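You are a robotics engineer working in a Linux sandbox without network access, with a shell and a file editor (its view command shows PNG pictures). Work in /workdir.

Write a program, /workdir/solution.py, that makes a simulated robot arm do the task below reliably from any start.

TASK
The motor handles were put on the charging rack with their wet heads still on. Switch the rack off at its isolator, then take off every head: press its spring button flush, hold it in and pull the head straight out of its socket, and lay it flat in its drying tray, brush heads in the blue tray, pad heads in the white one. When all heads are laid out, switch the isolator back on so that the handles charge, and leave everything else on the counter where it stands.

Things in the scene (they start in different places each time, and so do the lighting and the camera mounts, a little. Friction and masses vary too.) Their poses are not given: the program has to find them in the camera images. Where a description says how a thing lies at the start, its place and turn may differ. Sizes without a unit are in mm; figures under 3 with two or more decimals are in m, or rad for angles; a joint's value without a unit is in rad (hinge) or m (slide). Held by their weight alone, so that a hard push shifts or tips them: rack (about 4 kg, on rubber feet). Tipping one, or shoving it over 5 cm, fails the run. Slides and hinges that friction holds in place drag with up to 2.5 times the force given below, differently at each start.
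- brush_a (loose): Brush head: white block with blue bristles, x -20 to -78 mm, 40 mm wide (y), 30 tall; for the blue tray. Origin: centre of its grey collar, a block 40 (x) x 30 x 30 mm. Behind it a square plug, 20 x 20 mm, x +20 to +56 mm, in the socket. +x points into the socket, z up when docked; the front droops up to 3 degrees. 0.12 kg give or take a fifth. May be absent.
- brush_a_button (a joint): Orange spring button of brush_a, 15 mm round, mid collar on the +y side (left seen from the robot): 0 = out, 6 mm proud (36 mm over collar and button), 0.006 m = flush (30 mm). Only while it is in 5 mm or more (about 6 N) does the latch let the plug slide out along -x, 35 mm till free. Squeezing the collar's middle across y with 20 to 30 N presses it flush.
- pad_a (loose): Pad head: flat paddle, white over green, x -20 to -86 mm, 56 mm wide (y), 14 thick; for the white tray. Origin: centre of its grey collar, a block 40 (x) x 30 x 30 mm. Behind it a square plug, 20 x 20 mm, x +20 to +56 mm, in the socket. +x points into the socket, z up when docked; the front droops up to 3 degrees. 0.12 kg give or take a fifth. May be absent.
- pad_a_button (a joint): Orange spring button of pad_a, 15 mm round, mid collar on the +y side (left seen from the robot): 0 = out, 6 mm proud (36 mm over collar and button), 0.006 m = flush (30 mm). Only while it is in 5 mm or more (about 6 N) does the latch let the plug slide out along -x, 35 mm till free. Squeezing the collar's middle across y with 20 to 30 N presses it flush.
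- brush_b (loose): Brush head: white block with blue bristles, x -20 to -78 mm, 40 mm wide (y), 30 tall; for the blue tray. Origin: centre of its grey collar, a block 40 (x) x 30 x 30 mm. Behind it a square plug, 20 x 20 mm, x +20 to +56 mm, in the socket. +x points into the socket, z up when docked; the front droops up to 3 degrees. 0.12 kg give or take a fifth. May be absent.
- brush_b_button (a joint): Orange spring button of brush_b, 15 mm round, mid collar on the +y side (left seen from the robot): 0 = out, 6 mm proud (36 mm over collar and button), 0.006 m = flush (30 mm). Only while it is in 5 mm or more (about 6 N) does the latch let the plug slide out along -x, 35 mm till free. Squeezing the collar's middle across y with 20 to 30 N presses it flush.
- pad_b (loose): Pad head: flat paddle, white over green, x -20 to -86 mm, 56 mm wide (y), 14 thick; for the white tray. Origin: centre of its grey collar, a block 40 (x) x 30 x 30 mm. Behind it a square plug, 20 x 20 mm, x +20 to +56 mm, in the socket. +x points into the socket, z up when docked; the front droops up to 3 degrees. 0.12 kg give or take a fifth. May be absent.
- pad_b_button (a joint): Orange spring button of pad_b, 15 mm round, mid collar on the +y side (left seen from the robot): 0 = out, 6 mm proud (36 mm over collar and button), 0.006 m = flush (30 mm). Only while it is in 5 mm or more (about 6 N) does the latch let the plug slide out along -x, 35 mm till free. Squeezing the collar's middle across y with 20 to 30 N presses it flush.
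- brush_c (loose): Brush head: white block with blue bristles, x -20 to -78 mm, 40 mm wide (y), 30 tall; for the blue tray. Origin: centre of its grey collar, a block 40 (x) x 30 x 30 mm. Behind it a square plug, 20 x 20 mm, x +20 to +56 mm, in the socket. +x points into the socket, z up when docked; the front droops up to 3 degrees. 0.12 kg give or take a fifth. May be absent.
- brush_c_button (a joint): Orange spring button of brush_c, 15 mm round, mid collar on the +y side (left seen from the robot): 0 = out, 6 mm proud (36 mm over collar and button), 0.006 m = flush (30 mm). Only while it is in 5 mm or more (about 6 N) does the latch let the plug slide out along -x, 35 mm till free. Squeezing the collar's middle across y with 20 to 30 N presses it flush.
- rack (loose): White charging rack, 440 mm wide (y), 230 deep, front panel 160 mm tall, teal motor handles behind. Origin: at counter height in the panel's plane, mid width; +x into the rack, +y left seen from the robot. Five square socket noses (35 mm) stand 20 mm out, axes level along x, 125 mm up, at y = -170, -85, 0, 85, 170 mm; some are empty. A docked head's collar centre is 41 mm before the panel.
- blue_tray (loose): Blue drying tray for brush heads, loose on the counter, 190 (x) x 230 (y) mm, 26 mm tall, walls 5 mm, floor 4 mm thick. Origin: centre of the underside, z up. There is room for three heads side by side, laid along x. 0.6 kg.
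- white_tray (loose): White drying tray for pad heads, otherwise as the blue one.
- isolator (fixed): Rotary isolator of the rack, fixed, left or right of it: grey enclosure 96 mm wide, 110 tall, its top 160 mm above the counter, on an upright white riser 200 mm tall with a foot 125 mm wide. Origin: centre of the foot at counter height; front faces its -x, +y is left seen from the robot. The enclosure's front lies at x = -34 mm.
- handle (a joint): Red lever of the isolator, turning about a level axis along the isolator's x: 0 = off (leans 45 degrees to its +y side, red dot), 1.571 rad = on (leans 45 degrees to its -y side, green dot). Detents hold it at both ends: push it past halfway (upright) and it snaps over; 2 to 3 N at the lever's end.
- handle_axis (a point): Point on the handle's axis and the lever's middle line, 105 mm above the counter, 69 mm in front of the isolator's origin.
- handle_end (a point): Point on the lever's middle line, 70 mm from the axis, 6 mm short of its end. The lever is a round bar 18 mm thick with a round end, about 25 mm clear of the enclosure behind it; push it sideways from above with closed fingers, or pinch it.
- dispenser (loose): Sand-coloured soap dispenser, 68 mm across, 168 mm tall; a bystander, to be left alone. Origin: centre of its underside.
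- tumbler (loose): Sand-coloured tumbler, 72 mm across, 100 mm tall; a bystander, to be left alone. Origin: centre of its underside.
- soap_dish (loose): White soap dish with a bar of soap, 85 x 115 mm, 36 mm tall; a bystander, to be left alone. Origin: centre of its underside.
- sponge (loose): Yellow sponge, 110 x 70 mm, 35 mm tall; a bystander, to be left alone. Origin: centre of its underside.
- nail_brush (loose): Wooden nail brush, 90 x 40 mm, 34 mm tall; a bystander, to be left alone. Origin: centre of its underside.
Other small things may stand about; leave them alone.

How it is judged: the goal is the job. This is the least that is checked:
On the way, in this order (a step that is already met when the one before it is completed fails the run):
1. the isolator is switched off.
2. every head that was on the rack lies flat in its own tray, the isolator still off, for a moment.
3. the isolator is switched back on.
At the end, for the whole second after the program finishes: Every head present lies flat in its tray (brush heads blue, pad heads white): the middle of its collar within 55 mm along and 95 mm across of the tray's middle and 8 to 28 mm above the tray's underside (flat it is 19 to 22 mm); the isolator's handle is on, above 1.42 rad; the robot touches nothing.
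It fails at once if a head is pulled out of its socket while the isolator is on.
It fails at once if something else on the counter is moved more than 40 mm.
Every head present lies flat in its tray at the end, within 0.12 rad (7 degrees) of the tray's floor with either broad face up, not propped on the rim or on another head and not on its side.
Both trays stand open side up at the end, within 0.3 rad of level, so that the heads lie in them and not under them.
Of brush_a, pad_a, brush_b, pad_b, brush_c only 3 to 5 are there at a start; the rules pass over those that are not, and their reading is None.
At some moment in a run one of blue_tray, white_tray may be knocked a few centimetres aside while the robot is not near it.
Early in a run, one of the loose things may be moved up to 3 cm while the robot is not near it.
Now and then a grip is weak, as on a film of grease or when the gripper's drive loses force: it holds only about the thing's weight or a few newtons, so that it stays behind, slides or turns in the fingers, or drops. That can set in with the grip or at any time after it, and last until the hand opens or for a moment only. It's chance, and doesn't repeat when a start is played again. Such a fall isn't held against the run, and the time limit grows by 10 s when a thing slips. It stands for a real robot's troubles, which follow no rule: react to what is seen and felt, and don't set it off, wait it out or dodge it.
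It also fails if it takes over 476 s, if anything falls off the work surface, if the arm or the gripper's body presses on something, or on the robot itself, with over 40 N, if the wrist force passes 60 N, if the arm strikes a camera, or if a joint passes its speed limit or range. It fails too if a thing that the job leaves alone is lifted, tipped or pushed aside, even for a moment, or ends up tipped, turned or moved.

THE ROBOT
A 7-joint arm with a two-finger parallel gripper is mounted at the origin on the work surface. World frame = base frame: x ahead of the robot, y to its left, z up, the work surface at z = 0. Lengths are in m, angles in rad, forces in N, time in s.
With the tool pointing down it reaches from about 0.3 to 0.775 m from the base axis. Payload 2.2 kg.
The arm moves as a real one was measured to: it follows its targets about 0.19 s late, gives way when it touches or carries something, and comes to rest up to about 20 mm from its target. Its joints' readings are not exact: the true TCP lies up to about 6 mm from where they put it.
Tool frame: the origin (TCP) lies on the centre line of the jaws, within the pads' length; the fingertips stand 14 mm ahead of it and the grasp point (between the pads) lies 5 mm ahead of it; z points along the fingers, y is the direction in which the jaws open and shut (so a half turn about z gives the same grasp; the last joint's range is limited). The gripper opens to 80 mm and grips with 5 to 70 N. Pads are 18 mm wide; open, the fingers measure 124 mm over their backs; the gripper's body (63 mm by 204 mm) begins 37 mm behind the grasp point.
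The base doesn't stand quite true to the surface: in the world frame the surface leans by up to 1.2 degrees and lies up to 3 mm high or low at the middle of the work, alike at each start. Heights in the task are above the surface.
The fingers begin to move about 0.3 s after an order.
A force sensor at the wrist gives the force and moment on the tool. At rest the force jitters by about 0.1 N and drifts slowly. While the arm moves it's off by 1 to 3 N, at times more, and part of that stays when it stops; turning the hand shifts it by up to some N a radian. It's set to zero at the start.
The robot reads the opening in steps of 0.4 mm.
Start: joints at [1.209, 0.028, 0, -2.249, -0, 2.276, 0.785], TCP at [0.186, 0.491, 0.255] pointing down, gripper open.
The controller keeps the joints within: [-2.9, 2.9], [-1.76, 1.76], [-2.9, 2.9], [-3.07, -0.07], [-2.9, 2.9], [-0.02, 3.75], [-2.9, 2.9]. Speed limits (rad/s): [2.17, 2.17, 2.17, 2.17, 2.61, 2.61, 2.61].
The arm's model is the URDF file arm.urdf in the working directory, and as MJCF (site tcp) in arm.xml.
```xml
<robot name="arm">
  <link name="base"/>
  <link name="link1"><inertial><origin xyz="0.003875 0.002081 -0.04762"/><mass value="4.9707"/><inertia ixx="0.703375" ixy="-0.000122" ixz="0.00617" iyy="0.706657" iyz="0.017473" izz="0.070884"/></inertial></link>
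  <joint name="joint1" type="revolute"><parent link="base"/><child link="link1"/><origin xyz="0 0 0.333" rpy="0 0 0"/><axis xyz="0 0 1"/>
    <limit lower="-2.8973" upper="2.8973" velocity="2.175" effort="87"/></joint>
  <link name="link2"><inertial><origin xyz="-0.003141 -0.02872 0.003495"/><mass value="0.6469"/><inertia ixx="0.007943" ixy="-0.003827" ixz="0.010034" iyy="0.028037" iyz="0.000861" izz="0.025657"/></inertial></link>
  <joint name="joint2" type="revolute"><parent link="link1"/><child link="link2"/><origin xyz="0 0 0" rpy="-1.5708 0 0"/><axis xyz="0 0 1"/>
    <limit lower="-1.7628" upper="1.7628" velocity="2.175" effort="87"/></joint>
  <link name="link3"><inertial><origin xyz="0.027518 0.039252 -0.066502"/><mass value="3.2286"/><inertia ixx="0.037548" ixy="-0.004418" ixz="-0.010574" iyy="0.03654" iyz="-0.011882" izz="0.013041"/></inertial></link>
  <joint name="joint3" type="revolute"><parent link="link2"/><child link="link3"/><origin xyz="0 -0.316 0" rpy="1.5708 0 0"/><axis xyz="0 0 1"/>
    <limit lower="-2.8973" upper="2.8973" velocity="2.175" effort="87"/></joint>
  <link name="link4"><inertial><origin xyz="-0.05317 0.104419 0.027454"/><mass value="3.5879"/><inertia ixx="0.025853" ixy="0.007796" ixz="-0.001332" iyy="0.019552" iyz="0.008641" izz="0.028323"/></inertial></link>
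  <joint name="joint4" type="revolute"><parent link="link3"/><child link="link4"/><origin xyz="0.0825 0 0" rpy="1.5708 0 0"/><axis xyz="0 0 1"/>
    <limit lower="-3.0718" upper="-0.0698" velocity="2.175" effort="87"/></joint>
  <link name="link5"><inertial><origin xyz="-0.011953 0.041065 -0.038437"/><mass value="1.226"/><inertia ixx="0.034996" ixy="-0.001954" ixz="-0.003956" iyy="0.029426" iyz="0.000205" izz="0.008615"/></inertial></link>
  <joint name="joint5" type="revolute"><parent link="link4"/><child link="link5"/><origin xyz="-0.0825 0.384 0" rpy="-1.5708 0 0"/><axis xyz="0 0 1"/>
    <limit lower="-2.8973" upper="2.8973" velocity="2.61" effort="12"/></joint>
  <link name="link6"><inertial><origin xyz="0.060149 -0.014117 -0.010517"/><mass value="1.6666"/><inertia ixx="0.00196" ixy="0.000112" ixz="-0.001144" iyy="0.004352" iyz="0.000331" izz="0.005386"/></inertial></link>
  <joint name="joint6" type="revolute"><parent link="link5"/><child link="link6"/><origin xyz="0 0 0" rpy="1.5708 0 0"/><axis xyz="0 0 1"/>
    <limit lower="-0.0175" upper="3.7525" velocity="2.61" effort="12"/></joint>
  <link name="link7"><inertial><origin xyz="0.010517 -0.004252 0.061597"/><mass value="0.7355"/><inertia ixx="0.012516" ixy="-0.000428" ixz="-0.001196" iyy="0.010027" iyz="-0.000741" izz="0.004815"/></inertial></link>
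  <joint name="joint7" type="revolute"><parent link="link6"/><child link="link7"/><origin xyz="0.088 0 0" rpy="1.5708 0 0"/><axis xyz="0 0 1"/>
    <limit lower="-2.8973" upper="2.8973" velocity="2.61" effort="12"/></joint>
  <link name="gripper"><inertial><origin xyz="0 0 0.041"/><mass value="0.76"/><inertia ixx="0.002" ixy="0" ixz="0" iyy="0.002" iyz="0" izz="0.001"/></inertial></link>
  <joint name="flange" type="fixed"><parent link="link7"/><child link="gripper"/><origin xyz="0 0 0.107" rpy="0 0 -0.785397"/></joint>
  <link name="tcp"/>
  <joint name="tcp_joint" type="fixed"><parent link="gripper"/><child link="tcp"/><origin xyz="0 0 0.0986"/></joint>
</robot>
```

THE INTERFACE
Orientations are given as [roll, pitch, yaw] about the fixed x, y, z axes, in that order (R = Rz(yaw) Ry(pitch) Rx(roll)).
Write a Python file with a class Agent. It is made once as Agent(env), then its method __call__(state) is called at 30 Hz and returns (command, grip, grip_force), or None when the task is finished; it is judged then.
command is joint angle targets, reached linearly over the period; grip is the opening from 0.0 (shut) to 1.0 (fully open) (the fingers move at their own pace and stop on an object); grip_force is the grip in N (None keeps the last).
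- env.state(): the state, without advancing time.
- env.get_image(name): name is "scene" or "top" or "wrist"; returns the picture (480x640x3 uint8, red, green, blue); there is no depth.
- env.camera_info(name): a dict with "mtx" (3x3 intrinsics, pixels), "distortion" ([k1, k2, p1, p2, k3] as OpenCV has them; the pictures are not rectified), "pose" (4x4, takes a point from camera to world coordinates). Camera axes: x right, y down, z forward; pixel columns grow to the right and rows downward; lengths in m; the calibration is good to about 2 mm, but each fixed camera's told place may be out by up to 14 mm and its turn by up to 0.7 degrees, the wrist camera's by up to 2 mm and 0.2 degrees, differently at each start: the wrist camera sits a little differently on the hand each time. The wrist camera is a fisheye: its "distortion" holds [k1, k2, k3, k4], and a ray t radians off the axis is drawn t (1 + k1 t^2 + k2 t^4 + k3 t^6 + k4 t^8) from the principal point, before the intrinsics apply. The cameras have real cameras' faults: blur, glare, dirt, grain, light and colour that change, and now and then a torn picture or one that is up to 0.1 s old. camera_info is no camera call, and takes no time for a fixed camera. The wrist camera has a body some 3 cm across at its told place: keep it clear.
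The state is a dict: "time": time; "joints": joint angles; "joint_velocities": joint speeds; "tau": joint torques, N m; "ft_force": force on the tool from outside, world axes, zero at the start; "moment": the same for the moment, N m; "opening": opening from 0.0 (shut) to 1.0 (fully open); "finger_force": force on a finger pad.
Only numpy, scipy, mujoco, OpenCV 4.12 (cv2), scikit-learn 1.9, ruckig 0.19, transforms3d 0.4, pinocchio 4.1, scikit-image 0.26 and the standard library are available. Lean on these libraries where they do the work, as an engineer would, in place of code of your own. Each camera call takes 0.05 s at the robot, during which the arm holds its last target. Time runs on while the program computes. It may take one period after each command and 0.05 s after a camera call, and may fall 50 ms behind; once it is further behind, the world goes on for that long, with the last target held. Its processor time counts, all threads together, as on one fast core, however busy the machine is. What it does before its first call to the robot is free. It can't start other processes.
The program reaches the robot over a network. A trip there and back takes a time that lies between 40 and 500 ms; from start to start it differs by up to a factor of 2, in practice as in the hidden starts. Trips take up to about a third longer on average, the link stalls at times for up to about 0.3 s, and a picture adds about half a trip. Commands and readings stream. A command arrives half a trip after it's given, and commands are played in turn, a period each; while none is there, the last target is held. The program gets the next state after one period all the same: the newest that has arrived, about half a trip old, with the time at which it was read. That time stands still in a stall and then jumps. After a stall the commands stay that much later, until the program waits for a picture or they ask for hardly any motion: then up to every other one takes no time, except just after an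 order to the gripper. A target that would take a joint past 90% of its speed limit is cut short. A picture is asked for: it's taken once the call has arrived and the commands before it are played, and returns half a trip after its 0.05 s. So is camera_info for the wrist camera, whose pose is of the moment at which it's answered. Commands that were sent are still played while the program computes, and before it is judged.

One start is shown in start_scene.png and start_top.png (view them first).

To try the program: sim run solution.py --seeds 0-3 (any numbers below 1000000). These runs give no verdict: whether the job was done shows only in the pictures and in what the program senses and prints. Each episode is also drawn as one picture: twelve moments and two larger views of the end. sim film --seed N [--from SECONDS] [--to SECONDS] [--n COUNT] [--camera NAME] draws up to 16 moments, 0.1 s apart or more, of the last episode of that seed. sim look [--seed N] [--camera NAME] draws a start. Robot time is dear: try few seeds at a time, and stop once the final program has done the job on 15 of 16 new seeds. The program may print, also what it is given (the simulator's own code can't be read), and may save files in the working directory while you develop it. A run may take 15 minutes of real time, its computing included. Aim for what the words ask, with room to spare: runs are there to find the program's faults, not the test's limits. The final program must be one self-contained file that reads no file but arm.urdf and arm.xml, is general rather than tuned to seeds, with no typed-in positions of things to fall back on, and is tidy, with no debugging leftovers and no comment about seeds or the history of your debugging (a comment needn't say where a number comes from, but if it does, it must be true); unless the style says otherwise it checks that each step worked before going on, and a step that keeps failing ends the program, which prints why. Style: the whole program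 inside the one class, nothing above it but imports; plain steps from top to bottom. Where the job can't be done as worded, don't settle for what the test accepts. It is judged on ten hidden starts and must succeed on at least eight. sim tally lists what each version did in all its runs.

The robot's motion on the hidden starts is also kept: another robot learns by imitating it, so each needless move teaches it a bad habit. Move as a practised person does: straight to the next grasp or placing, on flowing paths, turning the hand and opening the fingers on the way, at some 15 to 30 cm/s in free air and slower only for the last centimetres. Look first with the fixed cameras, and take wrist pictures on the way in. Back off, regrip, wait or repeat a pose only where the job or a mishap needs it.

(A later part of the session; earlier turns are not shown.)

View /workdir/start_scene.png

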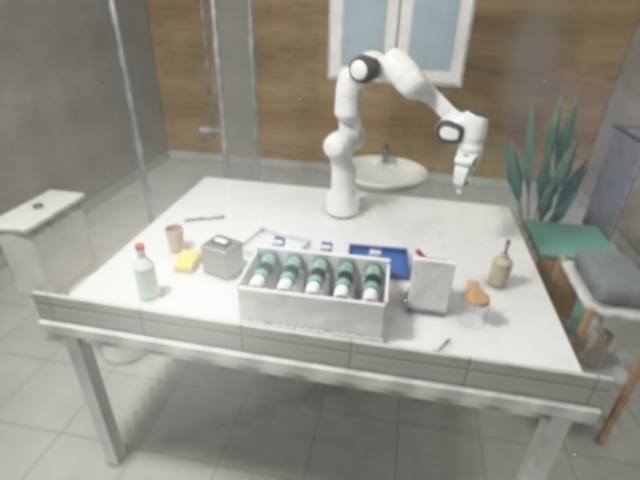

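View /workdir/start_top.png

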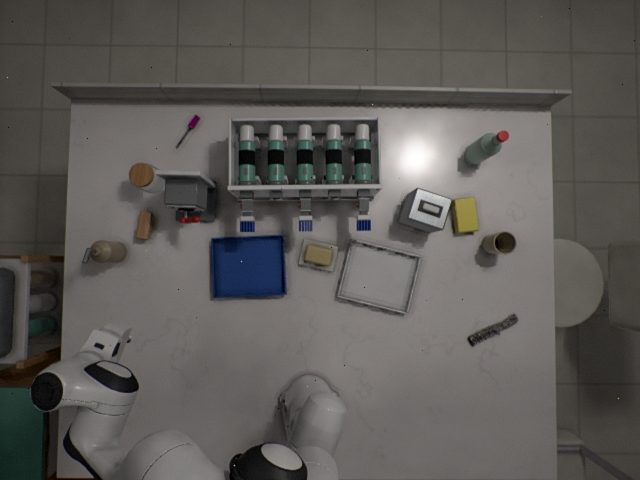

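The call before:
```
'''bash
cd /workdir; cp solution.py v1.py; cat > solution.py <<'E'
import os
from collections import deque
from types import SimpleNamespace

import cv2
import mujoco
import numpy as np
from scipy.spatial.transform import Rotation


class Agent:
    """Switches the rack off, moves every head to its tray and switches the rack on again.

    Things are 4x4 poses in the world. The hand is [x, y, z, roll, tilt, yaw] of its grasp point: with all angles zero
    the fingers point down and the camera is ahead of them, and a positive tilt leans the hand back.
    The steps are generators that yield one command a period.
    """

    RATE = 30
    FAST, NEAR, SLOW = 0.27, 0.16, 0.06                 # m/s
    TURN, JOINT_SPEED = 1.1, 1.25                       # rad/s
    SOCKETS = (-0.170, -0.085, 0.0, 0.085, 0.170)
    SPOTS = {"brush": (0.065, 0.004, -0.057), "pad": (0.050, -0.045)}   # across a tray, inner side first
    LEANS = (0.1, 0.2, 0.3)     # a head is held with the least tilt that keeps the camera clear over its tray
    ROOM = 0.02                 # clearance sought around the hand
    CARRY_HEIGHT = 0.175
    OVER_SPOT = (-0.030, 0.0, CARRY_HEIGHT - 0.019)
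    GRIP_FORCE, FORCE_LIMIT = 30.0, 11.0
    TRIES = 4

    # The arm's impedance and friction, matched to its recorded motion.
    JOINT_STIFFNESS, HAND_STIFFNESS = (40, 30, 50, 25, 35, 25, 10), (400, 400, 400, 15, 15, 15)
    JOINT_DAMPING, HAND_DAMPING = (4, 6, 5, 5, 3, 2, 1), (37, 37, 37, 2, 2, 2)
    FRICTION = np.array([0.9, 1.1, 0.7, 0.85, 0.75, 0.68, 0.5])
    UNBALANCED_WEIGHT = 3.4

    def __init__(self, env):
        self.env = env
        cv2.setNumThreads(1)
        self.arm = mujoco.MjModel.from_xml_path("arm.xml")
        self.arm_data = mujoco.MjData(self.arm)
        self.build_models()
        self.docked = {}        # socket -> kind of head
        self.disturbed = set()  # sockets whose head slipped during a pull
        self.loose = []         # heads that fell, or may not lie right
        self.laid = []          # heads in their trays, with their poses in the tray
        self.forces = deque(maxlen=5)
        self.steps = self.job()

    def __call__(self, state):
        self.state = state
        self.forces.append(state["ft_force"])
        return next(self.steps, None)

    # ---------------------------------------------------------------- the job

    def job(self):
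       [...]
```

```text
2 Done. 49 [(4, 0.1, 38), (3, 0.1, 30), (2, 0.1, 34), (0, 0.1, 113), (1, 0.1, 33)] room 13 cpu 0.012 q3 0.33 q5 0.31 q4 -2.83 q6 3.13 q7 1.71
3 Done. 50 [(4, 0.1, 40), (0, 0.1, 26), (3, 0.1, 122), (1, 0.1, 73), (2, 0.1, 43)] room 13 cpu 0.007 q3 0.38 q5 0.41 q4 -2.83 q6 3.16 q7 1.67
4 Done. 54 [(0, 0.1, 33), (4, 0.1, 115), (3, 0.1, 97), (1, 0.1, 165), (2, 0.1, 87)] room 13 cpu 0.008 q3 0.37 q5 0.4 q4 -2.82 q6 3.09 q7 1.45
5 Done. 56 [(0, 0.1, 67), (4, 0.1, 21), (1, 0.1, 67), (3, 0.1, 40), (2, 0.1, 106)] room 13 cpu 0.011 q3 0.37 q5 0.26 q4 -2.89 q6 3.1 q7 1.72
6 Done. 37 [(0, 0.1, 64), (3, 0.1, 147), (2, 0.1, 208)] room 13 cpu 0.008 q3 0.37 q5 0.25 q4 -2.83 q6 3.07 q7 1.49
7 Done. 46 [(4, 0.1, 76), (1, 0.1, 148), (2, 0.1, 36), (3, 0.1, 186)] room 13 cpu 0.009 q3 0.35 q5 0.32 q4 -2.77 q6 3.04 q7 1.69
8 Done. 45 [(0, 0.1, 77), (1, 0.1, 136), (3, 0.1, 202), (2, 0.1, 86)] room 13 cpu 0.006 q3 0.34 q5 0.23 q4 -2.73 q6 3.13 q7 1.61
9 Done. 28 [(3, 0.1, 30), (2, 0.1, 27)] room 13 cpu 0.007 q3 0.37 q5 0.44 q4 -2.86 q6 3.17 q7 1.09
10 Done. 37 [(0, 0.2, 20), (2, 0.1, 54), (4, 0.3, 24)] room 13 cpu 0.017 q3 0.45 q5 1.88 q4 -2.93 q6 3.22 q7 1.61
11 Done. 36 [(3, 0.1, 43), (2, 0.1, 61), (1, 0.1, 79)] room 14 cpu 0.007 q3 0.28 q5 0.23 q4 -2.66 q6 3.01 q7 1.63
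12 Done. 41 [(4, 0.1, 41), (1, 0.1, 126), (2, 0.1, 25), (3, 0.1, 72)] room 13 cpu 0.008 q3 0.3 q5 0.27 q4 -2.82 q6 3.2 q7 1.66
13 Done. 34 [(3, 0.1, 37), (0, 0.1, 111), (1, 0.1, 54)] room 14 cpu 0.008 q3 0.27 q5 0.2 q4 -2.57 q6 3.01 q7 1.62
14 Done. 36 [(0, 0.1, 57), (3, 0.1, 149), (4, 0.1, 76)] room 13 cpu 0.006 q3 0.28 q5 0.3 q4 -2.63 q6 3.04 q7 1.61
15 Done. 35 [(4, 0.1, 21), (1, 0.1, 27), (0, 0.1, 42)] room 6 cpu 0.027 q3 0.29 q5 0.24 q4 -2.71 q6 3.01 q7 1.71
16 Done. 52 [(4, 0.1, 50), (3, 0.1, 27), (0, 0.1, 62), (1, 0.1, 70), (2, 0.1, 122)] room 13 cpu 0.019 q3 0.33 q5 0.32 q4 -2.82 q6 3.14 q7 1.72
17 Done. 42 [(4, 0.1, 62), (3, 0.1, 31), (2, 0.1, 86), (0, 0.1, 166)] room 13 cpu 0.006 q3 0.31 q5 0.38 q4 -2.76 q6 3.13 q7 1.51
18 Done. 52 [(4, 0.1, 63), (0, 0.1, 46), (3, 0.1, 31), (2, 0.1, 80), (1, 0.1, 142)] room 11 cpu 0.012 q3 0.36 q5 0.31 q4 -2.82 q6 3.13 q7 1.76
19 Done. 42 [(4, 0.1, 37), (2, 0.1, 118), (0, 0.1, 182), (1, 0.1, 39)] room 13 cpu 0.012 q3 0.36 q5 0.48 q4 -2.87 q6 3.17 q7 1.66
20 Done. 51 [(0, 0.1, 38), (1, 0.1, 28), (4, 0.1, 68), (2, 0.1, 71), (3, 0.1, 95)] room 13 cpu 0.008 q3 0.3 q5 0.33 q4 -2.73 q6 3.11 q7 1.63
21 Done. 36 [(4, 0.1, 57), (0, 0.1, 101), (1, 0.1, 157)] room 13 cpu 0.006 q3 0.31 q5 0.2 q4 -2.65 q6 2.99 q7 1.72
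22 Done. 54 [(4, 0.1, 40), (3, 0.1, 138), (0, 0.1, 52), (2, 0.1, 106), (1, 0.1, 171)] room 13 cpu 0.01 q3 0.36 q5 0.39 q4 -2.79 q6 3.12 q7 1.49
23 Done. 53 [(0, 0.1, 21), (1, 0.1, 54), (2, 0.1, 55), (4, 0.1, 111), (3, 0.1, 151)] room 13 cpu 0.006 q3 0.39 q5 0.44 q4 -2.94 q6 3.2 q7 1.39
24 Done. 51 [(3, 0.1, 39), (4, 0.1, 22), (2, 0.1, 107), (0, 0.1, 40), (1, 0.1, 35)] room 13 cpu 0.027 q3 0.33 q5 0.37 q4 -2.76 q6 3.13 q7 1.81
25 Done. 35 [(1, 0.1, 63), (2, 0.1, 47), (3, 0.1, 103)] room 13 cpu 0.005 q3 0.36 q5 0.29 q4 -2.85 q6 3.19 q7 1.58
26 Done. 46 [(1, 0.1, 76), (4, 0.1, 47), (2, 0.1, 153), (3, 0.1, 73)] room 13 cpu 0.005 q3 0.37 q5 0.22 q4 -2.89 q6 3.11 q7 1.64
27 Done. 40 [(0, 0.1, 122), (3, 0.1, 203), (1, 0.1, 229)] room 13 cpu 0.006 q3 0.38 q5 0.28 q4 -2.87 q6 2.98 q7 1.7
28 Done. 50 [(4, 0.1, 63), (3, 0.1, 70), (0, 0.1, 36), (2, 0.1, 151), (1, 0.1, 36)] room 8 cpu 0.006 q3 0.35 q5 0.43 q4 -2.82 q6 3.16 q7 1.82
29 Done. 37 [(0, 0.1, 82), (1, 0.1, 82), (2, 0.1, 126)] room 13 cpu 0.005 q3 0.37 q5 0.38 q4 -2.84 q6 3.14 q7 1.7
30 Done. 48 [(0, 0.1, 70), (4, 0.1, 31), (2, 0.1, 27), (3, 0.1, 167)] room 13 cpu 0.005 q3 0.38 q5 0.33 q4 -2.86 q6 3.09 q7 1.91
31 Done. 57 [(0, 0.1, 79), (4, 0.1, 49), (1, 0.1, 72), (3, 0.1, 70), (2, 0.1, 131)] room 13 cpu 0.006 q3 0.34 q5 0.47 q4 -2.82 q6 3.18 q7 2.06
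32 Done. 35 [(1, 0.1, 28), (0, 0.1, 39), (3, 0.1, 52)] room 13 cpu 0.014 q3 0.3 q5 0.22 q4 -2.7 q6 3.05 q7 1.38
33 Done. 47 [(4, 0.1, 97), (3, 0.1, 137), (0, 0.1, 93), (1, 0.1, 189)] room 13 cpu 0.006 q3 0.34 q5 0.3 q4 -2.77 q6 3.09 q7 1.78
34 Done. 48 [(4, 0.1, 49), (3, 0.1, 58), (0, 0.1, 82), (1, 0.1, 101), (2, 0.1, 52)] room 13 cpu 0.009 q3 0.34 q5 0.39 q4 -2.75 q6 3.13 q7 1.71
35 Done. 36 [(4, 0.1, 39), (1, 0.1, 79), (3, 0.2, 27)] room 13 cpu 0.008 q3 0.24 q5 0.29 q4 -2.61 q6 2.99 q7 1.61
36 Done. 33 [(2, 0.1, 26), (0, 0.1, 31), (1, 0.1, 86)] room 13 cpu 0.008 q3 0.34 q5 0.34 q4 -2.78 q6 3.04 q7 1.65
37 Done. 34 [(0, 0.1, 37), (1, 0.1, 63), (2, 0.1, 100)] room 13 cpu 0.011 q3 0.31 q5 0.3 q4 -2.82 q6 3.15 q7 1.49
39 Done. 34 [(2, 0.1, 85), (0, 0.1, 147), (1, 0.1, 105)] room 13 cpu 0.011 q3 0.33 q5 0.41 q4 -2.76 q6 3.13 q7 1.71
40 Done. 36 [(0, 0.1, 83), (3, 0.1, 64), (1, 0.1, 46)] room 13 cpu 0.008 q3 0.37 q5 0.41 q4 -2.87 q6 3.11 q7 1.58
41 Done. 43 [(0, 0.1, 43), (2, 0.1, 47), (4, 0.1, 63), (3, 0.1, 114)] room 13 cpu 0.005 q3 0.22 q5 0.21 q4 -2.63 q6 3.08 q7 1.49
42 Done. 55 [(4, 0.1, 29), (3, 0.1, 73), (0, 0.1, 98), (2, 0.1, 91), (1, 0.1, 87)] room 13 cpu 0.006 q3 0.36 q5 0.34 q4 -2.82 q6 3.2 q7 2.02
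43 Done. 35 [(4, 0.1, 52), (0, 0.1, 51), (3, 0.1, 74)] room 13 cpu 0.008 q3 0.31 q5 0.27 q4 -2.66 q6 2.95 q7 1.67
44 Done. 37 [(2, 0.1, 27), (4, 0.1, 108), (3, 0.1, 40)] room 13 cpu 0.008 q3 0.36 q5 0.51 q4 -2.79 q6 3.14 q7 1.69
45 Done. 28 [(1, 0.1, 172), (2, 0.1, 43)] room 13 cpu 0.004 q3 0.37 q5 0.45 q4 -2.82 q6 3.09 q7 1.96
46 Done. 54 [(4, 0.1, 95), (3, 0.3, 22), (2, 0.1, 108), (0, 0.1, 29), (1, 0.1, 197)] room 13 cpu 0.024 q3 0.31 q5 0.28 q4 -2.61 q6 3.1 q7 1.65
47 Done. 42 [(4, 0.1, 75), (3, 0.1, 63), (1, 0.1, 21), (0, 0.1, 149)] room 13 cpu 0.006 q3 0.31 q5 0.29 q4 -2.76 q6 3.15 q7 1.66
```

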